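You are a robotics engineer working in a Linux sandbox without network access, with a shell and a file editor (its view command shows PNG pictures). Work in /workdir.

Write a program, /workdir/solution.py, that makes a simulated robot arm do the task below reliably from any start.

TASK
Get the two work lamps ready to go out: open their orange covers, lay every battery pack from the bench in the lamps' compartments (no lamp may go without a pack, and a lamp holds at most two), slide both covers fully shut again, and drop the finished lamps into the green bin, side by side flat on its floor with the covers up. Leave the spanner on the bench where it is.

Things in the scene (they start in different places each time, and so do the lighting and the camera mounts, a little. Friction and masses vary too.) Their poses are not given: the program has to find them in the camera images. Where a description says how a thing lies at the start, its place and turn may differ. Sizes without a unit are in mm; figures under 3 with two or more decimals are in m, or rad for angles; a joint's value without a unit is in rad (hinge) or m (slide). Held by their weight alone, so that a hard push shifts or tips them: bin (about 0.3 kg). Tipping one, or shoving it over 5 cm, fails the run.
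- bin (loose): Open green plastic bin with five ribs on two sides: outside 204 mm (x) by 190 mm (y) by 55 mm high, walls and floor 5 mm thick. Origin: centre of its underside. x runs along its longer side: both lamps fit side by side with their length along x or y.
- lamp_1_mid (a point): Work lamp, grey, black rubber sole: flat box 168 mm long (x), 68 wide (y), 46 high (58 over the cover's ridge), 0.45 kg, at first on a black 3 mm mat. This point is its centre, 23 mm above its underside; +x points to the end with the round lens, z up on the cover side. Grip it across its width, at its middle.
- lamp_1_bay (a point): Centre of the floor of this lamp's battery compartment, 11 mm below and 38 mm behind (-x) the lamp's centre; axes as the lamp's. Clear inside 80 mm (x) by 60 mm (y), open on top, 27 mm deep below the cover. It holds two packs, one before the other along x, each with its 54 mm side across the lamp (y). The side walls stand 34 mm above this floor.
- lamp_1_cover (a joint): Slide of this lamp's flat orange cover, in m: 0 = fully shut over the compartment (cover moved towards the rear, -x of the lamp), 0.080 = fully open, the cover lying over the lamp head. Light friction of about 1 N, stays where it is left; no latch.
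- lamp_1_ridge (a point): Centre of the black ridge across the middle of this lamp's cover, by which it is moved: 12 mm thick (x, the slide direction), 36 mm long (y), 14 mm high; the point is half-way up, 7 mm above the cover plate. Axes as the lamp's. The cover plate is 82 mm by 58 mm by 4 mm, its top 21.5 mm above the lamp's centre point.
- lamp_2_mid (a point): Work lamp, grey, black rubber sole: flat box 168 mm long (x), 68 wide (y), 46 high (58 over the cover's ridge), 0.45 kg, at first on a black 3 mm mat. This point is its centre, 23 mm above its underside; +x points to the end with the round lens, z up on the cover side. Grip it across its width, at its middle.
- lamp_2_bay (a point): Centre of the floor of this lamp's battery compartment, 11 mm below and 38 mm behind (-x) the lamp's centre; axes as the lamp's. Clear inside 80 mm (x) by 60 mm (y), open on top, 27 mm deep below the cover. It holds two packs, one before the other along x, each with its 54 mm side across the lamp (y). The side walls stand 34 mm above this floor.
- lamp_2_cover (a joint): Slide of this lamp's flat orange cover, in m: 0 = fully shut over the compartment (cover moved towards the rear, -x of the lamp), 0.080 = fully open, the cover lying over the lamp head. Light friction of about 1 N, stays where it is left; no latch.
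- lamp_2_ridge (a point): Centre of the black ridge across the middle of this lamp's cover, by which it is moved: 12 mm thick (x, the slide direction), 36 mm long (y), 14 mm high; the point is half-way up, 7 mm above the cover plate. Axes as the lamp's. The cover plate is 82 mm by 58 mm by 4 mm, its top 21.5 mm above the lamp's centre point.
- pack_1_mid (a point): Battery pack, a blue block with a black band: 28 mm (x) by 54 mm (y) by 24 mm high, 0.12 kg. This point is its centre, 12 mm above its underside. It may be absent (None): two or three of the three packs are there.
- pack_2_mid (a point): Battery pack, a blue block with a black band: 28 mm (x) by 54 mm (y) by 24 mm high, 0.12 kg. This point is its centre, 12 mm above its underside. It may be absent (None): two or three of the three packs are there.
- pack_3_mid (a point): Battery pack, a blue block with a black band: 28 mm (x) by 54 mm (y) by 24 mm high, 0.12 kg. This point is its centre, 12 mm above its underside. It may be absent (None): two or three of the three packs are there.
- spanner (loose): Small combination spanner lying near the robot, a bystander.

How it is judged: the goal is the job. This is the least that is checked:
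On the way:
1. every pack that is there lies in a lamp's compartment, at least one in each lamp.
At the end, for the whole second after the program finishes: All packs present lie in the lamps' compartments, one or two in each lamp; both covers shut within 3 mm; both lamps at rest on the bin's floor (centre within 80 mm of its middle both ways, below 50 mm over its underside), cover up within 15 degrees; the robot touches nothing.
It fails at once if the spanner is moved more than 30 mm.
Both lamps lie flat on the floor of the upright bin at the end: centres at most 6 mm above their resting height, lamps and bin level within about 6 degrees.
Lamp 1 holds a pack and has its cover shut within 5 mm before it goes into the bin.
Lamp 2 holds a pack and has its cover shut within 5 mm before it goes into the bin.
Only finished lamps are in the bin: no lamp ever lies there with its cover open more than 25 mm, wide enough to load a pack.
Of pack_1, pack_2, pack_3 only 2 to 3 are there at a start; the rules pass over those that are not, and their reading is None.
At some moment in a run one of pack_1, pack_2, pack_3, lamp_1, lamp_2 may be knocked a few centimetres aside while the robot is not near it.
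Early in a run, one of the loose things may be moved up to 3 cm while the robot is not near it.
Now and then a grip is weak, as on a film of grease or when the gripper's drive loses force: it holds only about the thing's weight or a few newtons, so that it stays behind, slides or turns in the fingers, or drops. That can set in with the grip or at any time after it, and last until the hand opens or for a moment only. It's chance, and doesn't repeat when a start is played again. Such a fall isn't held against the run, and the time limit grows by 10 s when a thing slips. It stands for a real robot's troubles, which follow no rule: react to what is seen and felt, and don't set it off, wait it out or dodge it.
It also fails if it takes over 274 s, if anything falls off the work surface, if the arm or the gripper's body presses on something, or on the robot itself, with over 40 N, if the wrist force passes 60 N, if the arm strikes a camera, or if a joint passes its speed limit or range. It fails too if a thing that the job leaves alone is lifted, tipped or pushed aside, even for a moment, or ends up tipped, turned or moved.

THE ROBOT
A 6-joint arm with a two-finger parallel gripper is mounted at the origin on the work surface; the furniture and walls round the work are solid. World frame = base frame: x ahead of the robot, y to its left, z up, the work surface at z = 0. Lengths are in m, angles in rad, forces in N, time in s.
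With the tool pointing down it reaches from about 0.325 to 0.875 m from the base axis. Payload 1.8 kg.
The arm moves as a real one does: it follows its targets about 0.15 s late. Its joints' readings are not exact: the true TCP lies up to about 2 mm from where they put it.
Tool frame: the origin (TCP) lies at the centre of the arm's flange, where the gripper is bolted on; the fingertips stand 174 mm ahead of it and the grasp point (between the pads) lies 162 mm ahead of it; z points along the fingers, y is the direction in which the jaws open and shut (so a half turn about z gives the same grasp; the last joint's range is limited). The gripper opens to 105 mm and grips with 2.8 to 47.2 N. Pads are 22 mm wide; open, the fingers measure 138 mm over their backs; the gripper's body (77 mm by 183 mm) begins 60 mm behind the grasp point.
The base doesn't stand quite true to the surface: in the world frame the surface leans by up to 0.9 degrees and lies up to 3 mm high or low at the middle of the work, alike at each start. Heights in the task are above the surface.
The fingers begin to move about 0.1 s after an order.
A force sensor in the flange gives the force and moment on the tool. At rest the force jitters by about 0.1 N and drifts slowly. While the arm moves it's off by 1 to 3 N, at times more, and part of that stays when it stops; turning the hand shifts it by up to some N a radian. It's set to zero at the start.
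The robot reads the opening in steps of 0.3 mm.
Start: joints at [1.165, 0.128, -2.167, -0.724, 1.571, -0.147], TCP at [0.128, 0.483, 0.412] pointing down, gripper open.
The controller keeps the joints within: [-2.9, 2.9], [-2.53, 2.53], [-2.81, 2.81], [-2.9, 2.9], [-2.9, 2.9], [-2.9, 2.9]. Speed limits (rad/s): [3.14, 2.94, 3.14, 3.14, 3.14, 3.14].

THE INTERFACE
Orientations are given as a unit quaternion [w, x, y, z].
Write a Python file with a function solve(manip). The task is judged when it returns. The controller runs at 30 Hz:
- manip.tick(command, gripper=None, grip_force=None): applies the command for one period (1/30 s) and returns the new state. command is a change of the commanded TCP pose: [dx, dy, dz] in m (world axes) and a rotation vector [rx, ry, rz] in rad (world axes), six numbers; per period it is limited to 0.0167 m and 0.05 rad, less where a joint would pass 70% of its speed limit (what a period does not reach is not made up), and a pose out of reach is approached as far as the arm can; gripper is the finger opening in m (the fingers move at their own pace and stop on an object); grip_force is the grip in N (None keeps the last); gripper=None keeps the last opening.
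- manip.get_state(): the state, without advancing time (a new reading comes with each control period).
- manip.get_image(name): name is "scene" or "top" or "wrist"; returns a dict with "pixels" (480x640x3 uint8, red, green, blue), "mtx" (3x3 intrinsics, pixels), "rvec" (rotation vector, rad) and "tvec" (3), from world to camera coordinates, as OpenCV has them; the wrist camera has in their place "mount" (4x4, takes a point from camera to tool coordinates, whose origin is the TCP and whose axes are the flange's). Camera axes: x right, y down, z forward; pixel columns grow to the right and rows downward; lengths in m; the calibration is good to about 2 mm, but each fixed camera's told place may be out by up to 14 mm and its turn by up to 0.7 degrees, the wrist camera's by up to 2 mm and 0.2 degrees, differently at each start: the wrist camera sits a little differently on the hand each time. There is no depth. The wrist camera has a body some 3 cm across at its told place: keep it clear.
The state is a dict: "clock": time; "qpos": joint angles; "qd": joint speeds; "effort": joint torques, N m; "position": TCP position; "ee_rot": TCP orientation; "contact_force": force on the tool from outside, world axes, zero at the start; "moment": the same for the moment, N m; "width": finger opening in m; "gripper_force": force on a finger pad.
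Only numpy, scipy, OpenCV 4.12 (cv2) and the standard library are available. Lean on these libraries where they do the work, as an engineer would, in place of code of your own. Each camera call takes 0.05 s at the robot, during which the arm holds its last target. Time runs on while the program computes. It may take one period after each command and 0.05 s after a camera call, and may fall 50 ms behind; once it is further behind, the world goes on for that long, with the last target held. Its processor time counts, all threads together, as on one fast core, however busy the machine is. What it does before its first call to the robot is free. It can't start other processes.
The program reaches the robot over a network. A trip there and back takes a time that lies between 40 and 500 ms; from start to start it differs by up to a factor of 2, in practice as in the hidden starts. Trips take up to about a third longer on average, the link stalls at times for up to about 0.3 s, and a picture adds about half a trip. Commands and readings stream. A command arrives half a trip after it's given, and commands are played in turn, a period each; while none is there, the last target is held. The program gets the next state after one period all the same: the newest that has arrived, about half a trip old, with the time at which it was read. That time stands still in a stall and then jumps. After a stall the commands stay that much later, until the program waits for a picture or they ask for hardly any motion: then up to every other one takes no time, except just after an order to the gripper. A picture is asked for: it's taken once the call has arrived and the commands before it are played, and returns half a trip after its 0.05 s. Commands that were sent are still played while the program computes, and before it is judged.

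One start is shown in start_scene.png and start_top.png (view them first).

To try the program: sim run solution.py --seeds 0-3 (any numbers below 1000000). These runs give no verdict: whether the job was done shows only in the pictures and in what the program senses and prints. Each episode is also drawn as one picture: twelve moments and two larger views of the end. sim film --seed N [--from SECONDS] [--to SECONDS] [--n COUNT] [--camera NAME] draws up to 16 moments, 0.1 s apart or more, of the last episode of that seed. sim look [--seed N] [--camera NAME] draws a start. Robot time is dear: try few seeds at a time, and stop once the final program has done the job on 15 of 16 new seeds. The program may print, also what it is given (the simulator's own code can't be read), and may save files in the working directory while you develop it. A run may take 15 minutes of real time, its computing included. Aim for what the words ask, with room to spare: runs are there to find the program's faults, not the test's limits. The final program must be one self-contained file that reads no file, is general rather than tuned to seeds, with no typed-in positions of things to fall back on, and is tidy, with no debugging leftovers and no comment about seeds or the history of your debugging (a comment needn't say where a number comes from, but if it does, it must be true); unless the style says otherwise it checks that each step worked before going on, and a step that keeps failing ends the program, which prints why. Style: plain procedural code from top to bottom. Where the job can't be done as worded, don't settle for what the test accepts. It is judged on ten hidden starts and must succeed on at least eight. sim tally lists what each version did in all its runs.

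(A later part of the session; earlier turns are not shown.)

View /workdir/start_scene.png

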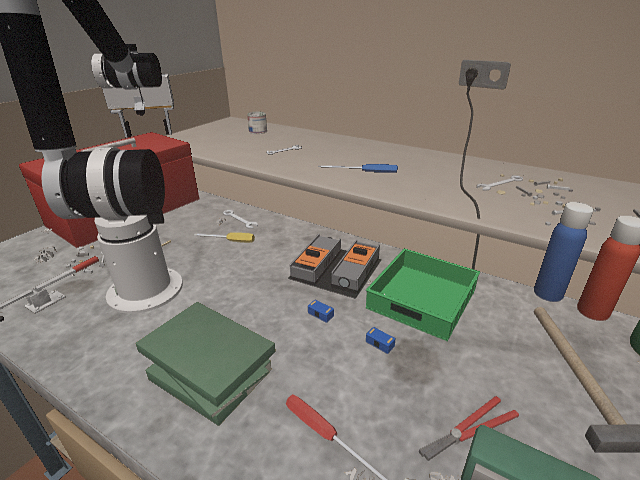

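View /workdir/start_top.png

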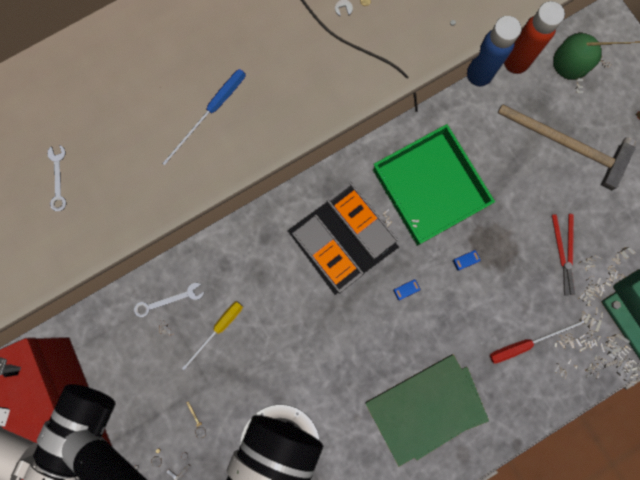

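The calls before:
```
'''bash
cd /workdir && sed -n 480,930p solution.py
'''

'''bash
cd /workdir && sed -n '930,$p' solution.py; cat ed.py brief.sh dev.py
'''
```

```text
            points.append(corners[i] + share * (corners[j] - corners[i]))
            normals.append(np.array([dv, -du]) / np.hypot(du, dv))
    if not points:
        return np.zeros((0, 3)), np.zeros((0, 2)), np.zeros((0, 2)), 0
    points, normals = np.array(points), np.array(normals)
    rounding = normals * view["K"][0, 0] * radius / relative(view["pose"], T)[2, 3]
    expected = project(view, transform(T, points)) + rounding
    edges, strength = find_edges(view[kind, "mask"], expected, normals, reach)
    edges, _ = find_edges(view["rgb" if kind == "pack" else kind], edges, normals, 1.5)
    found = in_sight(expected) & (strength > 0.4)
    return points[found], normals[found], (edges - rounding)[found], in_sight(expected).sum()


def fit_box(views, kind, T, level=True, terminals=None):
    """Fit a box to its outline in the views, and a pack also to its terminals in the first.

    With `level` it only turns about the vertical. Returns the pose and the share of the
    outline that fits to within a pixel."""
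    def moved(x):
        turned = pose(rotvec=(0, 0, x[3]) if level else x[3:]) @ T
        turned[:3, 3] = T[:3, 3] + x[:3]
        return turned

    def misfit(x):
        box = moved(x)
        parts = [((project(view, transform(box, points)) - edges) * normals).sum(axis=1)
                 for view, (points, normals, edges, _) in zip(views, seen)]
        if terminals is not None:
            parts += [(project(views[0], transform(box, TERMINALS)) - terminals).ravel()] * 40
        return np.concatenate(parts)

    scale = np.array([MM] * 3 + [0.02] * (1 if level else 3))
    for reach in (14, 6, 3):
        seen = [outline_edges(view, kind, T, reach) for view in views]
        count = sum(len(points) for points, *_ in seen)
        if count < 12:
            return T, 0
        fit = least_squares(misfit, np.zeros(len(scale)), loss="soft_l1", f_scale=0.5,
                            x_scale=scale, max_nfev=12)
        if np.abs(fit.x / scale).max() > 100:
            return T, 0
        T = moved(fit.x)
    return T, np.sum(np.abs(fit.fun[:count]) < 1) / sum(total for *_, total in seen)


def fit_resting(views, kind, T, slack, terminals=None, sure=0.0):
    """Fit a box as lying level, unless a lean of over `slack` degrees fits clearly better."""
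    level = fit_box(views, kind, T, True, terminals)
    leaning = fit_box(views, kind, level[0], False, terminals)
    if tilt_of(leaning[0] @ np.linalg.inv(level[0])) > slack and leaning[1] > max(level[1] + 0.1, sure):
        return leaning
    return level


def find_terminals(view, blob):
    """Pairs of pixel positions of the gold terminals within a blue patch."""
    inside = cv2.fillConvexPoly(np.zeros(view["pack"].shape, np.uint8), cv2.convexHull(blob["contour"]), 1)
    gold = inside & (view["cover"] > 15)
    count, labels, stats, _ = cv2.connectedComponentsWithStats(gold)
    spots = []
    for label in range(1, count):
        ring = cv2.dilate((labels == label).astype(np.uint8), np.ones((5, 5))) > 0
        around = view["cover"][ring & (labels != label)]
        if stats[label, cv2.CC_STAT_AREA] >= 20 and np.mean(around < 15) > 0.95 and np.median(around) < -20:
            weights = np.clip(view["cover"] - np.percentile(around, 40), 0, None) * ring
            m = cv2.moments(weights.astype(np.float32))
            length = max(cv2.minAreaRect(cv2.findNonZero((labels == label).astype(np.uint8)))[1])
            angle = np.arctan2(2 * m["mu11"], m["mu20"] - m["mu02"]) / 2
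            spots.append((np.array([m["m10"], m["m01"]]) / m["m00"], length, angle))
    pairs = []
    for (a, length, angle), (b, _, _) in itertools.combinations(spots, 2):
        span = np.linalg.norm(a - b)
        square = abs(np.dot(a - b, (np.cos(angle), np.sin(angle)))) < 0.35 * span
        if square and 1.7 < span / length < 3.3:
            pairs.append(np.array([a, b]))
    return pairs


def find_packs(view):
    """All packs in a wrist picture, however they lie."""
    packs = []
    for blob in find_blobs(view, "pack", PACK[2]):
        if ledge_distance(blob["pose"]) < 0 or not 20 * MM < blob["size"][0] < 250 * MM:
            continue
        pairs = find_terminals(view, blob)
        for pair in pairs:
            ends, eye = unproject(view, pair, 0), view["pose"][:3, 3]
            ends = eye + (ends - eye) * 2 * TERMINALS[0, 0] / np.linalg.norm(ends[0] - ends[1])
            dx, dy, _ = ends[0] - ends[1]
            guess = upright(ends.mean(axis=0) - (0, 0, TERMINALS[0, 2]), np.arctan2(dy, dx))
            T, quality = fit_resting([view], "pack", guess, 14, pair, sure=0.82)
            packs.append({"pose": T, "quality": quality, "terminals": True})
        if not pairs and blob["size"][0] < 130 * MM and in_sight(blob["contour"][:, 0]).all():
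            T, quality = fit_fallen_pack([view], at_height(blob["pose"], PACK[2] / 2))
            packs.append({"pose": T, "quality": quality, "terminals": False})
    return [pack for pack in packs if pack["quality"] > (0.3 if pack["terminals"] else 0.6)
            and -0.03 < pack["pose"][2, 3] < 0.15]


def fit_fallen_pack(views, guess):
    """Best fit of a pack that may lie flat, lie on its side or stand on end."""
    base = upright(guess[:3, 3], yaw_of(guess) if abs(guess[2, 0]) < 0.7 else np.arctan2(guess[1, 1], guess[0, 1]))
    lies = [pose(), pose(rotvec=(np.pi / 2, 0, 0)), pose(rotvec=(0, np.pi / 2, 0)),
            upright((0, 0, 0), np.pi / 2) @ pose(rotvec=(0, np.pi / 2, 0))]
    best = max((fit_box(views, "pack", base @ lie) for lie in lies), key=lambda fit: fit[1])
    return best if len(views) == 1 else fit_resting(views, "pack", best[0], 10)


def cover_pose(lamp):
    return lamp["pose"] @ pose((BAY[0] + lamp["slide"], 0, COVER_Z))


def read_slide(view, cover):
    """How far a cover stands open if the lamp's head lies along its +x, and a score for that.

    Colour profiles are taken along the lamp, in mm, at the level of its head and rear wall."""
    def strip(xs, ys, z):
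        grid = np.stack(np.broadcast_arrays(xs[:, None], ys[None], z - COVER_Z / MM), axis=2)
        return sample(view["rgb"], project(view, transform(cover, grid * MM)))

    xs = np.arange(-135, 135, 0.25)
    slides = np.arange(-1, 81.1, 0.25)
    rail = np.median(strip(np.arange(-35, 36), np.r_[-33:-30, 31:34], 23).mean(axis=2).max(axis=1))
    middle = strip(xs, np.arange(-12, 13), 16).mean(axis=1) / rail
    flanks = strip(xs, np.r_[-26:-14, 15:27], 16).mean(axis=1) / rail
    grey = np.clip(2 * middle.min(axis=1) - middle.max(axis=1), 0, None)
    grey /= np.clip(np.percentile(grey, 85), 0.5, 1)

    def at(profile, x):
        return np.interp(x - BAY[0] / MM - slides, xs, profile)

    def step(x):
        return np.linalg.norm([at(colour, x + 0.75) - at(colour, x - 0.75) for colour in flanks.T], axis=0)

    rear, front = step(-84), step(84)
    rim = np.clip(at(middle[:, 0], -78.75) - at(middle[:, 0], -77.25), 0, None) * (slides > 2.5)
    score = rear / (rear + 0.15) + front / (front + 0.15) + np.where(slides > 2.5, 1.5 * rim / (rim + 0.2), 0.6)
    wall = np.mean([at(grey, x) for x in (-83, -82, -81.5)], axis=0)
    head = np.array([grey[(xs > 45) & (xs < 119 - slide)].min(initial=1) for slide in slides])
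    bay = np.interp(-COVER[0] / 2 / MM - np.clip(slides / 3, 2, 10), xs, grey)
    # The rear wall and the head are light grey, the uncovered compartment is not.
    score -= 4 * np.clip([0.55 - wall, 0.55 - head, (bay - 0.55) * (slides > 8)], 0, None).sum(axis=0)
    near = np.abs(slides - slides[score.argmax()]) <= 2
    return slides[((rear + front + rim) * near).argmax()] * MM, score.max()


# ---------------------------------------------------------------- keeping the map up to date

def report(message):
    print(f"{robot['state']['clock']:6.1f} s  {message}")


def attempts(what, count=TRIES):
    """Count the tries at a step; running out of them ends the program."""
    yield from range(count)
    raise RuntimeError(f"could not {what} in {count} tries")


def look(T, yaw, height, ahead=0.0, stop=None):
    """A wrist picture from above T, the camera `ahead` of it and the fingertips at `height`."""
    hand = upright((*T[:2, 3], height), yaw) @ pose((ahead - CAMERA_AHEAD, 0, 0))
    radius = np.linalg.norm(hand[:2, 3])
    hand[:2, 3] *= np.clip(radius, NEAREST_RADIUS, 0.8) / radius
    if stop is None:
        rise()
        set_jaws(WIDE_OPEN, wait=False)
    return picture() if travel(hand, stop) else None


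def working_yaw(T):
    """The hand's yaw along a thing's length that keeps the last joint near its middle."""
    return yaw_of(facing(T, np.arctan2(T[1, 3], T[0, 3]) + 0.4))


def survey():
    """Rough places of the bin, the covers and the packs, from the top camera."""
    for _ in attempts("find one bin, two lamps and two or three packs", 3):
        view = picture("top")

        def on_bench(kind, size, z, low, high):
            return [blob["pose"] for blob in sized(find_blobs(view, kind, z), size, low, high)
                    if ledge_distance(blob["pose"]) > -20 * MM
                    and 0.25 < np.linalg.norm(blob["pose"][:2, 3]) < 0.9]

        bins = on_bench("bin", BIN, BIN[2], 0.85, 1.2)
        covers = on_bench("cover", COVER, 47 * MM, 0.8, 1.25)
        packs = on_bench("pack", PACK, 20 * MM, 0.7, 1.45)
        if len(bins) == 1 and len(covers) == 2 and len(packs) in (2, 3):
            break
    scene["bin"] = raised(bins[0], -BIN[2] / 2)
    scene["lamps"] = [{"name": f"lamp {number}", "pose": raised(T, -COVER_Z), "slide": -BAY[0],
                       "packs": [], "opened": False} for number, T in enumerate(covers, 1)]
    scene["packs"] = [{"pose": at_height(T, PACK[2] / 2)} for T in packs]
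    scene["pack_count"] = len(packs)
    report(f"found the bin, two lamps and {len(packs)} packs")


def look_at_bin():
    for attempt in attempts("measure the bin"):
        before = scene["bin"]
        view = look(before, working_yaw(before), 0.21 + 0.03 * attempt, ahead=10 * MM)
        blobs = sized(find_blobs(view, "bin", BIN[2]), BIN, 0.6, 1.4)
        if blobs:
            blob = min(blobs, key=lambda blob: distance(blob["pose"], before))
            guess = raised(blob["pose"], -BIN[2] / 2)
            scene["bin"], quality = max((fit_box([view], "bin", guess @ upright((0, 0, 0), turn))
                                         for turn in (0, np.pi / 2)), key=lambda fit: fit[1])
            if quality > 0.7 and distance(scene["bin"], before) < 35 * MM:
                return
            scene["bin"] = guess


def first_close_looks():
    """Calibrate the wrist camera, measure bin and lamps with it, and correct the packs' places alike."""
    for attempt in attempts("calibrate the wrist camera", 3):
        if calibrate_wrist_camera():
            break
        look(scene["bin"], LEDGE_YAW + attempt, WIDE_LOOK)
    rough = [scene["bin"]] + [cover_pose(lamp) for lamp in scene["lamps"]]
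    look_at_bin()
    wait_until(lambda: False, 0.5)
    robot["aim"] = hand_pose()   # the first reading was taken before the servos had settled
    for lamp in scene["lamps"]:
        look_at_lamp(lamp)
    fine = [scene["bin"]] + [cover_pose(lamp) for lamp in scene["lamps"]]
    shift = pose((*np.median(np.subtract(fine, rough)[:, :2, 3], axis=0), 0))
    for pack in scene["packs"]:
        pack["pose"] = shift @ pack["pose"]


def measure_cover(view, lamp):
    """The pose of this lamp's cover, told apart from the other's; None if not in full view."""
    expected = cover_pose(lamp)
    fits = [fit_resting([view], "cover", blob["pose"], 4)
            for blob in sized(find_blobs(view, "cover", expected[2, 3]), COVER, 0.5, 1.5)]
    close = view["hand"][2, 3] < (CLOSE_LOOK + WIDE_LOOK) / 2   # a wide look only has to find it
    covers = [cover for cover, quality in fits if quality > (0.65 if close else 0.3)]
    reach = 0.12 if close else 0.25
    cost = [[min(distance(cover, cover_pose(each)), reach) for cover in covers] for each in scene["lamps"]]
    for row, column in zip(*linear_sum_assignment(np.array(cost))):
        if scene["lamps"][row] is lamp and cost[row][column] < reach:
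            return facing(covers[column], yaw_of(expected))
    return None


def place_by_cover(lamp, cover):
    lamp["pose"] = cover @ pose((-BAY[0] - lamp["slide"], 0, -COVER_Z))


def look_at_lamp(lamp):
    """Measure a lamp, how far its cover is open and, if it is open, the packs in and near it."""
    height = CLOSE_LOOK
    for _ in attempts(f"see {lamp['name']} with its cover up"):
        before = lamp["pose"]
        view = look(before, working_yaw(before), height, ahead=20 * MM)
        cover = measure_cover(view, lamp)
        if cover is None:
            height = WIDE_LOOK
            continue
        centred = (height == CLOSE_LOOK and abs(before[:3, 0] @ cover[:3, 0]) > 0.98
                   and distance(cover, cover_pose(lamp)) < 15 * MM)
        if tilt_of(cover) < 8 and (centred or not lamp["opened"]):
            # Until its compartment has been seen, either end may be the lamp's head.
            readings = [(*read_slide(view, T), T) for T in half_turns(cover)[:1 if lamp["opened"] else 2]]
            slide, _, cover = max(readings, key=lambda reading: reading[1])
            lamp["slide"] = np.clip(slide, 0, COVER_TRAVEL)
        place_by_cover(lamp, cover)
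        if centred and distance(before, lamp["pose"]) < 15 * MM:
            if is_open(lamp):
                lamp["opened"] = True
                packs = find_packs(view)
                lamp["packs"] = [relative(lamp["pose"], pack["pose"]) for pack in packs if seated(pack, lamp)]
                note_loose_packs(packs)
            return
        height = CLOSE_LOOK


def is_open(lamp):
    return lamp["slide"] > COVER_TRAVEL - 2.5 * MM


def is_shut(lamp):
    return lamp["slide"] < 1.9 * MM


def lies_flat(T):
    return abs(T[2, 2]) > np.cos(np.radians(8))


def seated(pack, lamp):
    """Whether a pack lies flat on the floor of the lamp's compartment."""
    T = relative(lamp["pose"], pack["pose"])
    x, y, z = (T[:3, 3] - BAY - (0, 0, PACK[2] / 2)) / MM
    return (abs(x) < 30 and abs(y) < 8 and -15 < z < (3.5 if pack["terminals"] else 6)
            and lies_flat(T) and abs(T[1, 0]) > 0.9)


def packs_missing():
    return scene["pack_count"] - len(scene["packs"]) - sum(len(lamp["packs"]) for lamp in scene["lamps"])


def note_loose_packs(packs):
    """Match packs seen outside the compartments to those on the map; add any that were lost."""
    def stored(pack):
        return any(distance(pack["pose"], lamp["pose"] @ T) < 12 * MM
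                   for lamp in scene["lamps"] for T in lamp["packs"])

    loose = [pack for pack in packs if not stored(pack)]
    cost = np.array([[min(distance(pack["pose"], known["pose"]), 0.07) for known in scene["packs"]]
                     for pack in loose]).reshape(len(loose), len(scene["packs"]))
    matches = {row: column for row, column in zip(*linear_sum_assignment(cost)) if cost[row, column] < 0.07}
    for row, pack in enumerate(loose):
        if row in matches:
            scene["packs"][matches[row]].update(pack)
        elif packs_missing() > 0:
            scene["packs"].append(pack)


def forget(pack):
    scene["packs"] = [other for other in scene["packs"] if other is not pack]


def search_packs(last_seen):
    """Look round from higher up until every pack is accounted for."""
    places = [last_seen, scene["bin"]] + [lamp["pose"] for lamp in scene["lamps"]]
    for attempt in attempts("find a lost pack", 2 * len(places)):
        if packs_missing() <= 0:
            return
        view = look(places[attempt % len(places)], LEDGE_YAW - np.pi / 2 * (attempt >= len(places)), 0.2)
        note_loose_packs(find_packs(view))


def recheck_neighbours(view, T, without=None):
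    """Measure again any thing near T that the picture shows to have moved; True if there was one."""
    def moved(kind, box):
        points, _, _, expected = outline_edges(view, kind, box, 5)
        return expected > 25 and len(points) < 0.4 * expected

    if distance(scene["bin"], T) < 0.25 and moved("bin", scene["bin"]):
        report("the bin has moved")
        look_at_bin()
        return True
    for lamp in scene["lamps"]:
        if lamp is not without and distance(lamp["pose"], T) < 0.2 and moved("cover", cover_pose(lamp)):
            report(f"{lamp['name']} has moved")
            look_at_lamp(lamp)
            return True
    return False


def look_at_pack(pack, yaw):
    """Measure a loose pack from close by; False if it is not there."""
    for attempt in range(3):
        before = pack["pose"]
        pack["quality"] = 0
        view = look(before, yaw, 0.115, ahead=15 * MM)
        note_loose_packs(find_packs(view))
        if not pack["quality"]:
            return False
        if attempt == 0 and recheck_neighbours(view, pack["pose"]):
            continue
        if distance(before, pack["pose"]) < 35 * MM:
            break
    if not pack["terminals"]:   # without these landmarks its depth needs a second viewpoint
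        travel(robot["aim"] @ pose((20 * MM, 55 * MM, 0)))
        pack["pose"], pack["quality"] = fit_fallen_pack([view, picture()], pack["pose"])
    return pack["quality"] > 0.5


# ---------------------------------------------------------------- covers

def push(start, shift, slow_stretch):
    """Come down with shut fingers at `start` and push along `shift`; True if it got there."""
    set_jaws(0.0, wait=False)
    done = descend(start, slow_stretch) and feel_way(pose(shift) @ start, limit=18, top_speed=0.06)
    move(pose(-3 * MM * shift / np.linalg.norm(shift)) @ robot["aim"], BRISK)
    rise()
    return done


def plan_cover_push(lamp, goal):
    """Where the shut fingers start, beside the ridge, and their way to bring the cover to goal."""
    cover, way = cover_pose(lamp), np.sign(goal - lamp["slide"])
    beside = facing(cover @ pose((-way * 23 * MM, 0, 7.5 * MM)), working_yaw(lamp["pose"]))
    ridge, boxes = [(cover @ pose((0, 0, 9 * MM)), RIDGE)], obstacles(without=lamp)
    for lean in np.radians((0, -12, 12, -24, 24)):
        start = raised(beside, FINGER[0] / 2 * abs(np.sin(lean))) @ pose(rotvec=(0, lean, 0))
        gap = clearance(hand_boxes(start, 0.6 * MM), ridge) / np.cos(lean)
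        shift = cover[:3, 0] * (way * gap + goal - lamp["slide"])
        if min(hand_clearance(T, 0, boxes) for T in (start, pose(shift) @ start)) > 2 * MM:
            return start, shift
    raise RuntimeError(f"the hand has no room to slide the cover of {lamp['name']}")


def slide_cover(lamp, opened):
    """Push the cover by its ridge until a fresh look shows it at its stop."""
    word, done, goal = ("open", is_open, COVER_TRAVEL + 1 * MM) if opened else ("shut", is_shut, -1 * MM)
    for _ in attempts(f"slide the cover of {lamp['name']} {word}"):
        look_at_lamp(lamp)
        if done(lamp):
            report(f"{lamp['name']} is {word}")
            return
        if push(*plan_cover_push(lamp, goal), 10 * MM):
            lamp["slide"] = np.clip(goal, 0, COVER_TRAVEL)


# ---------------------------------------------------------------- packs

def plan_pack_grip(T, boxes, axes, depth, leans=(0,), twists=(0,)):
    """The roomiest grip on a pack at T with the jaws along one of its axes; None if none fits.

    The hand may lean about the jaws' axis, and be twisted so that closing turns the pack."""
    best, best_score = None, -np.inf
    handy_lean = 0 if abs(T[2, 2]) > 0.5 else -24   # a head start for rolling a fallen pack over
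    for axis, sign, lean, twist in itertools.product(axes, (1, -1), leans, twists):
        y = upright((0, 0, 0), np.radians(twist))[:3, :3] @ T[:3, axis] * sign
        if abs(y[2]) > 0.6:
            continue
        x = np.cross(y, (0, 0, 1)) / np.hypot(*y[:2])
        hand = pose(T[:3, 3])
        hand[:3, :3] = np.c_[x, y, np.cross(x, y)]
        _, half_width, top = half_extent(relative(hand, T), PACK)
        height = top - (depth if lies_flat(T) else max(depth, top - 6 * MM))
        hand = hand @ pose((0, 0, height + 0.4 * FINGER[0] * abs(np.sin(np.radians(lean)))), (0, np.radians(lean), 0))
        preference = (2 * np.cos(yaw_of(hand) - np.arctan2(T[1, 3], T[0, 3]))
                      - abs(lean - handy_lean) / 12 - abs(twist) / 10 - 2 * axes.index(axis))
        for spare in (12 * MM, 8 * MM, 4 * MM):
            if spare / 2 / MM + preference <= best_score:
                break
            room = min(hand_clearance(hand, 2 * half_width + spare, boxes), spare / 2)
            if room > 1.2 * MM and room / MM + preference > best_score:
                best_score = room / MM + preference
                best = {"hand": hand, "width": PACK[axis], "opening": 2 * half_width + spare, "twist": twist}
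    return best


def plan_any_grip(T, boxes):
    leans = (0, -12, 12, -24, 24, -34)
    return (plan_pack_grip(T, boxes, (ENDS, SIDES, 2), 14 * MM, leans)
            or plan_pack_grip(T, boxes, (ENDS, SIDES), 14 * MM, leans, (-15, 15, -30, 30, -45, 45)))


def pick_up(pack, plan):
    """Grip and lift a pack; its pose in the hand, or None."""
    hand, opening = plan["hand"], plan["opening"]
    set_jaws(opening, wait=False)
    held = relative(hand, pack["pose"])
    widths = (PACK[2], opening) if plan["twist"] else (plan["width"], plan["width"])
    if descend(hand, held[2, 3] + half_extent(held, PACK)[2] + 3 * MM) and grip(*widths, PACK_FORCE):
        if rise(grip_failing) and not grip_failing():
            return held
```

```text
            return held
        put_down(hand)
    report("the grip on the pack did not hold")
    let_go(opening)
    return None


def widest_gap(lamp):
    """Ends of the longest free stretch of the compartment, along the lamp."""
    faces = [T[0, 3] + side * half_extent(T, PACK)[0] for T in lamp["packs"] for side in (-1, 1)]
    stops = [BAY_REAR, *sorted(faces), BAY_FRONT]
    return max(zip(stops[::2], stops[1::2]), key=lambda gap: gap[1] - gap[0])


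def has_room(lamp):
    return np.ptp(widest_gap(lamp)) > PACK[1] + 14 * MM


def plan_release(lamp, held):
    """The lowest hand pose that has the held pack over the free part of the compartment."""
    x = np.mean(widest_gap(lamp)) + 2 * MM * (not lamp["packs"])
    spot = lamp["pose"] @ upright((x, 0, BAY[2] + PACK[2] / 2 + 1 * MM), np.pi / 2)
    if held[2, 2] < 0:
        spot = spot @ pose(rotvec=(np.pi, 0, 0))
    hands = [T @ np.linalg.inv(held) for T in half_turns(spot)]
    hand = max(hands, key=lambda T: np.cos(yaw_of(T) - np.arctan2(T[1, 3], T[0, 3])))
    opening = 2 * half_extent(held, PACK)[1] + 4 * MM
    return lowest_clear(hand, opening, obstacles(), 27 * MM) if tilt_of(hand) < 25 else None


def choose_grip(lamp):
    """Axis and depth of the grip that brings a pack lowest in this compartment."""
    depth = (8 if lamp["packs"] else 14) * MM
    if plan_release(lamp, upright((0, 0, depth - PACK[2] / 2), 0)) is not None:
        return SIDES, depth
    return ENDS, 8 * MM


def measure_held_pack(view, held):
    expected = view["hand"] @ held
    for pack in find_packs(view):
        if pack["terminals"] and np.linalg.norm(pack["pose"][:3, 3] - expected[:3, 3]) < 20 * MM:
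            return relative(view["hand"], pack["pose"])
    T, quality = fit_box([view], "pack", expected)
    return relative(view["hand"], T) if quality > 0.5 else None


def lay_in_lamp(lamp, held):
    """Carry the held pack to the lamp, measure both there, and lower it in."""
    hand, height = plan_release(lamp, held), TRAVEL_HEIGHT
    for _ in range(5):
        if hand is None:
            break
        before = cover_pose(lamp)
        view = look(before, yaw_of(hand), height, ahead=10 * MM, stop=dropped)
        if view is None or dropped():
            report("the pack fell on the way")
            return
        cover = measure_cover(view, lamp)
        if cover is None:
            height = WIDE_LOOK
            continue
        place_by_cover(lamp, cover)
        if height == WIDE_LOOK or distance(before, cover) > 15 * MM:
            report(f"{lamp['name']} has moved")
            height = TRAVEL_HEIGHT
            continue
        seen = measure_held_pack(view, held)
        if seen is None:
            break
        held, hand = seen, plan_release(lamp, seen)
        if hand is not None:
            wall_top = transform(lamp["pose"], (BAY[0], 0, LAMP[2] / 2))[2]
            bottom = (hand @ held)[2, 3] - PACK[2] / 2
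            descend(hand, wall_top - bottom + 4 * MM, dropped)
            if dropped() or hand_pose()[2, 3] < hand[2, 3] + 6 * MM:
                let_go(robot["held_width"] + 4 * MM)
                return
            report("the pack met something on its way in")
    report("the pack cannot go in as it is held")
    rise()
    set_on_bench(held)


def work_area():
    """Outline of the bench round the job's things and just before them, taken as free of clutter."""
    corners = np.array(list(itertools.product((-0.5, 0.5), (-0.5, 0.5), (0,))))
    points = [transform(scene["bin"], corners * BIN)]
    points += [transform(lamp["pose"], corners * LAMP) for lamp in scene["lamps"]]
    inwards = -upright((0, 0, 0), LEDGE_YAW)[:3, 0]
    points += [outline + 0.07 * inwards for outline in points]
    for T in (pack["pose"] for pack in scene["packs"]):
        points.append([T[:3, 3], T[:3, 3] + inwards * max(0.14 - ledge_distance(T), 0)])
    return cv2.convexHull(np.vstack(points)[:, :2].astype(np.float32))


def depth_in_work_area(point):
    return cv2.pointPolygonTest(scene["work_area"], tuple(point[:2]), True)


def bench_spots(near):
    """Places in the work area to put a pack down: near ones, well inside it, first."""
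    steps = np.arange(-0.6, 0.6, 0.012)
    spots = np.array([(near[0, 3] + x, near[1, 3] + y, 0) for x in steps for y in steps])
    inside = np.array([depth_in_work_area(spot) for spot in spots])
    usable = (inside > -25 * MM) & (np.linalg.norm(spots, axis=1) > NEAREST_RADIUS)
    cost = (np.linalg.norm(spots - near[:3, 3], axis=1)
            - np.minimum(inside, 30 * MM) - 20 * np.minimum(inside, 0))
    return spots[usable][np.argsort(cost[usable])]


def plan_set_down(held, lean, opening):
    """A hand pose with this lean that puts the held pack where it can be gripped by its sides."""
    bench, boxes = scene["bin"][2, 3] - BIN[2] / 2, obstacles()
    for spot in bench_spots(robot["aim"]):
        if ledge_distance(pose(spot)) < 0.1 or clearance([(pose(spot), (0.03, 0.03, 0.1))], boxes) < 15 * MM:
            continue
        for yaw in yaw_of(robot["aim"]), *(LEDGE_YAW - np.radians((0, 90, 45))):
            hand = upright(spot, yaw) @ pose(rotvec=(0, lean, 0))
            T = hand @ held
            lowest = min(T[2, 3] - half_extent(T, PACK)[2], -FINGER[0] / 2 * abs(np.sin(lean)))
            hand = raised(hand, bench + 3 * MM - lowest)
            flat = upright((*T[:2, 3], bench + PACK[2] / 2), yaw_of(T))
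            if (hand_clearance(hand, opening, boxes) > 10 * MM and clearance([(hand @ held, PACK)], boxes) > 15 * MM
                    and plan_pack_grip(flat, boxes, (SIDES,), 14 * MM)):
                return hand
    return None


def set_on_bench(held):
    """Put the held pack on a free spot, leaning the hand just enough for it to settle flat."""
    def awkwardness(lean):
        tilt = np.degrees(np.arccos(min(abs((pose(rotvec=(0, lean, 0)) @ held)[2, 2]), 1)))
        return max(tilt - 26, 0) + 10 * abs(lean) - 2 * lean

    opening = robot["held_width"] + 12 * MM
    for lean in min(np.radians(np.arange(-30, 56)), key=awkwardness), 0:
        hand = plan_set_down(held, lean, opening)
        if hand is not None:
            if descend(hand, 8 * MM, dropped):
                scene["packs"].append({"pose": upright((hand @ held)[:3, 3], yaw_of(hand @ held))})
            let_go(opening)
            return
    raise RuntimeError("found no free place on the bench to put a pack down")


def push_pack_clear(pack):
    """Push a pack that the fingers cannot get round to where they can; False if no way is free."""
    T, boxes = pack["pose"], obstacles(without=pack)
    sides = [sign * np.r_[axis[:2], 0] / np.hypot(*axis[:2])
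             for axis in T[:3, :3].T if abs(axis[2]) < 0.6 for sign in (1, -1)]
    for way in sorted(sides, key=lambda way: -depth_in_work_area(T[:3, 3] + 55 * MM * way)):
        frame, shift = upright(T[:3, 3], np.arctan2(way[1], way[0])), 55 * MM * way
        path = [pose(share * shift) for share in (0, 0.5, 1)]
        if min(clearance([(step @ T, PACK)], boxes) for step in path[1:]) < -1 * MM:
            continue
        yaws = [*np.arange(4) * np.pi / 2, LEDGE_YAW - yaw_of(frame)]
        for lean, yaw in itertools.product(np.radians((0, -12, -24, 20)), yaws):
            hand = upright((0, 0, 0), yaw) @ pose(rotvec=(0, lean, 0))
            back = (half_extent(relative(frame, T), PACK) + half_extent(hand, (FINGER[0], 2 * FINGER[1], 30 * MM)))[0]
            start = frame @ pose((-back - 3 * MM, 0, 0)) @ hand
            if all(hand_clearance(step @ start, 0, boxes) > 1.5 * MM for step in path):
                if not plan_any_grip(path[-1] @ T, boxes):
                    break
                report("pushing a pack clear")
                push(start, shift, 20 * MM)
                pack["pose"] = path[-1] @ T
                return True
    return False


def free_pack(pack):
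    """Make a hemmed-in pack reachable: push it out, or else move the nearest lamp away."""
    lamp = min(scene["lamps"], key=lambda lamp: clearance([(lamp["pose"], LAMP)], [(pack["pose"], PACK)]))

    def roomy(T):
        return clearance([(T, LAMP)], [(pack["pose"], PACK)]) > 40 * MM

    if not push_pack_clear(pack):
        look_at_lamp(lamp)
        if roomy(lamp["pose"]) or not shift_lamp(lamp, roomy):
            raise RuntimeError("a pack lies where the fingers can neither grip nor push it")
        look_at_lamp(lamp)


def make_room_in_bay(lamp):
    """Push the pack already in the compartment to one end, until a second one fits."""
    for _ in attempts(f"make room for a second pack in {lamp['name']}"):
        look_at_lamp(lamp)
        if has_room(lamp):
            return
        entry = np.mean(widest_gap(lamp))
        way, end = (1, BAY_FRONT) if entry < BAY[0] else (-1, BAY_REAR)
        goal = end - way * (PACK[1] + FINGER[0] / 2 + 2 * MM)
        start = facing(lamp["pose"] @ pose((entry, 0, BAY[2] + 12 * MM)), working_yaw(lamp["pose"]))
        push(start, lamp["pose"][:3, 0] * (goal - entry), 24 * MM)


def load_packs():
    """Lay the packs in the lamps, always in the emptier one, until all are seen to lie there."""
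    for _ in attempts("get every pack into a lamp", 6 * scene["pack_count"]):
        if not scene["packs"]:
            if not all(lamp["packs"] for lamp in scene["lamps"]):
                raise RuntimeError("both packs ended up in one lamp, where the fingers cannot reach them")
            return
        lamp = min(scene["lamps"], key=lambda lamp: (
            len(lamp["packs"]), -ledge_distance(lamp["pose"] @ pose(BAY))))
        if not is_open(lamp):
            slide_cover(lamp, opened=True)
        if not has_room(lamp):
            make_room_in_bay(lamp)
        axis, depth = choose_grip(lamp)

        def direct_grip(pack):
            return (plan_pack_grip(pack["pose"], obstacles(without=pack), (axis,), depth)
                    if lies_flat(pack["pose"]) else None)

        # A pack that has fallen on a lamp comes first, then those that can be taken as they lie.
        pack = max(scene["packs"], key=lambda pack: (
            pack["pose"][2, 3] > 25 * MM, direct_grip(pack) is not None, ledge_distance(pack["pose"])))
        plan = direct_grip(pack) or plan_any_grip(pack["pose"], obstacles(without=pack))
        last_seen = pack["pose"]
        if not look_at_pack(pack, yaw_of(plan["hand"]) if plan else LEDGE_YAW):
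            report("a pack is not where it was")
            forget(pack)
            search_packs(last_seen)
            continue

        home = [each for each in scene["lamps"] if seated(pack, each)]
        if home:
            home[0]["packs"].append(relative(home[0]["pose"], pack["pose"]))
            forget(pack)
            continue

        direct = direct_grip(pack)
        plan = direct or plan_any_grip(pack["pose"], obstacles(without=pack))
        if plan is None:
            free_pack(pack)
            continue
        held = pick_up(pack, plan)
        if held is None:
            continue
        forget(pack)
        if direct:
            lay_in_lamp(lamp, held)
        else:
            report("moving a pack to where it can be gripped better")
            set_on_bench(held)
        last_seen = robot["aim"]
        if direct:
            look_at_lamp(lamp)
            report(f"{lamp['name']} holds {len(lamp['packs'])}")
        search_packs(last_seen)


# ---------------------------------------------------------------- lamps

def in_bin(lamp):
    """Whether a lamp lies flat on the floor of the bin."""
    T = relative(scene["bin"], lamp["pose"])
    height = T[2, 3] + BIN[2] / 2 - BIN_WALL - LAMP[2] / 2
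    return bool(np.all(np.abs(T[:2, 3]) < 70 * MM) and height < 4.5 * MM and tilt_of(T) < 4.5)


def plan_slot(lamp, other):
    """The lamp's place on the bin's floor, beside the other or leaving room for it; or None."""
    model = other if in_bin(other) else lamp
    quarter = np.round((yaw_of(model["pose"]) - yaw_of(scene["bin"])) / (np.pi / 2))
    frame = scene["bin"] @ upright((0, 0, BIN_WALL + (LAMP[2] - BIN[2]) / 2), quarter * np.pi / 2)
    wall = BIN[1 if quarter % 2 == 0 else 0] / 2 - BIN_WALL
    T = relative(frame, other["pose"])
    side = -1 if T[1, 3] > 0 else 1
    if in_bin(other):
        edge = side * T[1, 3] + half_extent(T, LAMP)[1]
        if wall - edge < LAMP[1] + 8 * MM:
            return None
        offset = (wall + edge) / 2
    else:
        offset = wall - LAMP[1] / 2 - FINGER[1] - 6 * MM
    return facing(frame @ pose((0, side * offset, 0)), yaw_of(lamp["pose"]))


def plan_lamp_grip(lamp, T, depth):
    """A grip across the lamp at T over its centre of mass, as (hand, opening); None without room."""
    mass = LAMP_MASS + PACK_MASS * len(lamp["packs"])
    x = sum(PACK_MASS * pack[0, 3] for pack in lamp["packs"]) / mass
    hand = facing(T @ pose((x, 0, LAMP[2] / 2 - depth)), working_yaw(T))
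    boxes = obstacles(without=lamp)
    for spare in (12 * MM, 8 * MM, 5 * MM):
        if hand_clearance(hand, LAMP[1] + spare, boxes) > spare / 2:
            return hand, LAMP[1] + spare
    return None


def shift_lamp(lamp, good):
    """Move a lamp the shortest free way to a pose that is good(); False if there is none.

    It is lifted by its body if the fingers fit beside it, or else dragged sideways by its ridge."""
    T, boxes = lamp["pose"], obstacles(without=lamp)
    plan = plan_lamp_grip(lamp, T, 15 * MM)
    if plan:
        (hand, opening), width, lift, along = plan, LAMP[1], 9 * MM, range(-80, 81, 10)
    else:
        opening, width, lift, along = RIDGE[1] + 9 * MM, RIDGE[1], 3 * MM, [0]
        hand = facing(cover_pose(lamp) @ pose((0, 0, 7 * MM)), working_yaw(T))
        hand = lowest_clear(hand, opening, boxes, 6 * MM)
    now = min(clearance([(T, LAMP)], boxes), 2 * MM) - 0.5 * MM
    for x, y in sorted(itertools.product(along, range(-80, 81, 5)), key=lambda xy: np.hypot(*xy)):
        way = np.r_[T[:2, :2] @ (x, y), 0] * MM
        path = [pose(share * way) for share in (0.3, 0.7, 1)]
        if (hand is not None and all(good(step @ T) for step in path[1:])
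                and all(clearance([(step @ T, LAMP)], boxes) > now
                        and hand_clearance(step @ hand, opening, boxes) > 1 * MM for step in path)):
            report(f"moving {lamp['name']} aside")
            set_jaws(opening, wait=False)
            if descend(hand, 20 * MM) and grip(width, width, LAMP_FORCE):
                move(raised(hand, lift), SLOW)
                if feel_way(raised(path[-1] @ hand, lift), limit=20, top_speed=2 * SLOW):
                    lamp["pose"] = path[-1] @ T
                put_down(at_height(robot["aim"], hand[2, 3] + 2 * MM))
            let_go(opening)
            return True
    return False


def measure_held_lamp(lamp, held):
    """The lamp's pose in the hand as the wrist camera sees it, or None."""
    view = picture()
    to_cover = relative(lamp["pose"], cover_pose(lamp))
    cover, quality = fit_box([view], "cover", view["hand"] @ held @ to_cover, level=False)
    if dropped() or quality < 0.6:
        return None
    return relative(view["hand"], cover @ np.linalg.inv(to_cover))


def has_shifted(held, seen):
    """Whether the lamp has slid or turned in the fingers."""
    return seen is None or tilt_of(relative(held, seen)) > 4 or np.abs(seen - held)[:3, 3].max() > 5 * MM


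def lower_into_bin(lamp, slot, held):
    """Lower the held lamp to its slot, or as far as the fingers can follow it."""
    seen = measure_held_lamp(lamp, held)
    if seen is not None:
        held = at_height(held, seen[2, 3])
    goal = raised(slot, 2 * MM) @ np.linalg.inv(held)
    goal = lowest_clear(goal, LAMP[1] + 4 * MM, obstacles(without=lamp), 40 * MM)
    if goal is None:
        raise RuntimeError("the hand has no room over the bin")
    if has_shifted(held, seen):
        report(f"{lamp['name']} slipped over the bin")
        put_down(goal)
    else:
        rim = scene["bin"][2, 3] + BIN[2] / 2
        descend(goal, max(rim - (goal @ held)[2, 3] + LAMP[2] / 2, 0) + 4 * MM, dropped)


def carry_to_bin(lamp, slot, hand, opening):
    """Grip the lamp, check that it hangs true, and take it to its slot."""
    held = relative(hand, lamp["pose"])
    set_jaws(opening, wait=False)
    if not (descend(hand, held[2, 3] + LAMP[2] / 2 + 10 * MM) and grip(LAMP[1], LAMP[1], LAMP_FORCE)):
        report(f"missed the grip on {lamp['name']}")
        let_go(opening)
        return
    height = max(TRAVEL_HEIGHT, hand[2, 3] + 20 * MM) + half_extent(lamp["pose"], LAMP)[2] - LAMP[2] / 2
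    backing = max(25 * MM - clearance([(lamp["pose"], LAMP)], ledge_boxes()), 0)   # from under its lip
    lifted = pose(upright((0, 0, 0), LEDGE_YAW)[:3, 0] * -backing) @ at_height(hand, height)
    if not move(lifted, BRISK, grip_failing) or has_shifted(held, measure_held_lamp(lamp, held)) or grip_failing():
        report(f"{lamp['name']} slipped as it was lifted")
        put_down(hand)
        let_go(opening)
        return

    if move(at_height(slot @ np.linalg.inv(held), height), FAST, dropped):
        lower_into_bin(lamp, slot, held)
    else:
        report(f"{lamp['name']} fell on the way")
    lamp["pose"] = at_height(hand_pose() @ held, slot[2, 3])
    let_go(LAMP[1] + 4 * MM)


def stow_lamps():
    """Put the lamps in the bin, the nearer first, until both are seen to lie there shut."""
    for _ in attempts("get both lamps into the bin", 9):
        look_at_bin()
        for lamp in sorted(scene["lamps"], key=lambda lamp: (not in_bin(lamp), -distance(lamp["pose"], scene["bin"]))):
            slide_cover(lamp, opened=False)
        waiting = [lamp for lamp in scene["lamps"] if not in_bin(lamp)]
        if not waiting:
            return
        jobs = []
        for lamp in sorted(waiting, key=lambda lamp: distance(lamp["pose"], scene["bin"])):
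            other = next(each for each in scene["lamps"] if each is not lamp)
            if plan_slot(lamp, other) is None:   # the first lamp is in the way and must be laid anew
                lamp, other = other, lamp
            # Beside the other lamp the fingers must stay above the rim, so they grip near the top.
            jobs.append((lamp, plan_slot(lamp, other), (13 if in_bin(other) else 22) * MM))
        for lamp, slot, depth in jobs:
            plan = plan_lamp_grip(lamp, lamp["pose"], depth)
            if plan:
                carry_to_bin(lamp, slot, *plan)
                break
        else:
            if not any(shift_lamp(lamp, lambda T: plan_lamp_grip(lamp, T, depth)) for lamp, _, depth in jobs):
                raise RuntimeError("the fingers have no room beside the lamps")


# ---------------------------------------------------------------- the job

def solve(manip):
    robot.update(manip=manip, state=manip.get_state(), mount_error=np.zeros(3))
    robot["aim"] = hand_pose()
    try:
        survey()
        first_close_looks()
        scene["work_area"] = work_area()
        for lamp in reversed(scene["lamps"]):
            slide_cover(lamp, opened=True)
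        load_packs()
        for lamp in sorted(scene["lamps"], key=lambda lamp: distance(lamp["pose"], robot["aim"])):
            slide_cover(lamp, opened=False)
        stow_lamps()
        report("done: both lamps lie in the bin, loaded and shut")
    except RuntimeError as error:
        report(f"stopping: {error}")
s=open('/workdir/solution.py').read()
def rep(a,b):
    global s
    assert s.count(a)==1,(s.count(a),a);s=s.replace(a,b)
def between(a,b,new):
    global s
    i=s.index(a);j=s.index(b,i);s=s[:i]+new+s[j:]
def save(): open('/workdir/solution.py','w').write(s)
grep -E "^seed.*(ran|stopped)|peaks|BLOCKED|pkl|Error|Traceback| s  [a-z]" $1 | grep -v -E "is shut|is open|holds [12]" | sed -E "s/ t0\.0//g;s/peaks .*limit\)//" | cut -c1-150
# development wrapper: logs pictures and states
exec(open('/workdir/solution.py').read())
import pickle,os,traceback,time
np.set_printoptions(linewidth=200,suppress=True,precision=1)
_solve=solve
class Spy:
    def __init__(s,m): s.m=m;s.pics=[];s.log=[]
    def tick(s,*a,**k): r=s.m.tick(*a,**k);s.log.append((r,k,robot['aim']));return r
    def get_state(s): return s.m.get_state()
    def get_image(s,n):
        im=s.m.get_image(n);s.pics.append(dict(im,name=n,state=s.m.get_state(),err=robot['mount_error']));return im
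def sh(T):return f"{T[:3,3]*1e3} y{np.degrees(yaw_of(T)):.1f} t{tilt_of(T):.1f}"
def trace(name,fmt):
    f=globals()[name]
    def g(*a,**k):
        r=f(*a,**k)
        t=fmt(r,*a,**k)
        if t: report(f"    [{len(robot['manip'].pics)-1}] {name} {t}")
        return r
    globals()[name]=g
trace('calibrate_wrist_camera',lambda r:f"{r} {robot['mount_error']*1e3}")
trace('look_at_bin',lambda r:sh(scene['bin']))
trace('look_at_lamp',lambda r,l:f"{l['name']} {sh(l['pose'])} s={l['slide']*1e3:.1f} {[sh(p) for p in l['packs']]}")
trace('look_at_pack',lambda r,p,y:f"{r} {sh(p['pose'])} q{p['quality']:.2f} {p.get('terminals')}")
trace('measure_held_pack',lambda r,v,h:f"{None if r is None else sh(r)} exp {sh(h)}")
trace('measure_held_lamp',lambda r,l,h:f"{None if r is None else sh(r)} exp {sh(h)}")
trace('grip',lambda r,*a:f"{r} w{robot['held_width']*1e3:.1f} f{robot['state']['gripper_force']:.1f}")
trace('feel_way',lambda r,*a,**k:None if r else f"BLOCKED {sh(hand_pose())} goal {sh(a[0])}")
def solve(m):
    s=Spy(m)
    try: (globals().get('TEST') or _solve)(s)
    except Exception: print(traceback.format_exc())
    name='/workdir/d/run_%d.pkl'%(time.time_ns()//1000000%10**9);print(name)
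    pickle.dump((s.pics,s.log),open(name,'wb'))
_fw=feel_way
def feel_way(hand,slow_stretch=0.0,**k):
    L=robot['manip'].log;n=len(L);way=(hand-robot['aim'])[:3,3];way/=np.linalg.norm(way);r=_fw(hand,slow_stretch,**k)
    keep=robot['state'];E=[];F=[]
    for s,_,_ in L[n:]:
        robot['state']=s;e=(hand_pose()-hand)[:3,3];a=e@way;F.append(np.linalg.norm(s['contact_force']-L[n][0]['contact_force']))
        if a>-(slow_stretch or 1):E.append(np.linalg.norm(e-a*way))
    robot['state']=keep
    if E:report(f"      feel dev first {E[0]*1e3:.1f} max {max(E)*1e3:.1f} end {e*1e3} F {max(F):.1f}")
    return r
_s2=solve
def solve(m):
    _s2(m);L=robot['manip'].log;q=np.array([l[0]['qpos'] for l in L]);print('q',np.round(q.min(0),2).tolist(),np.round(q.max(0),2).tolist())
```

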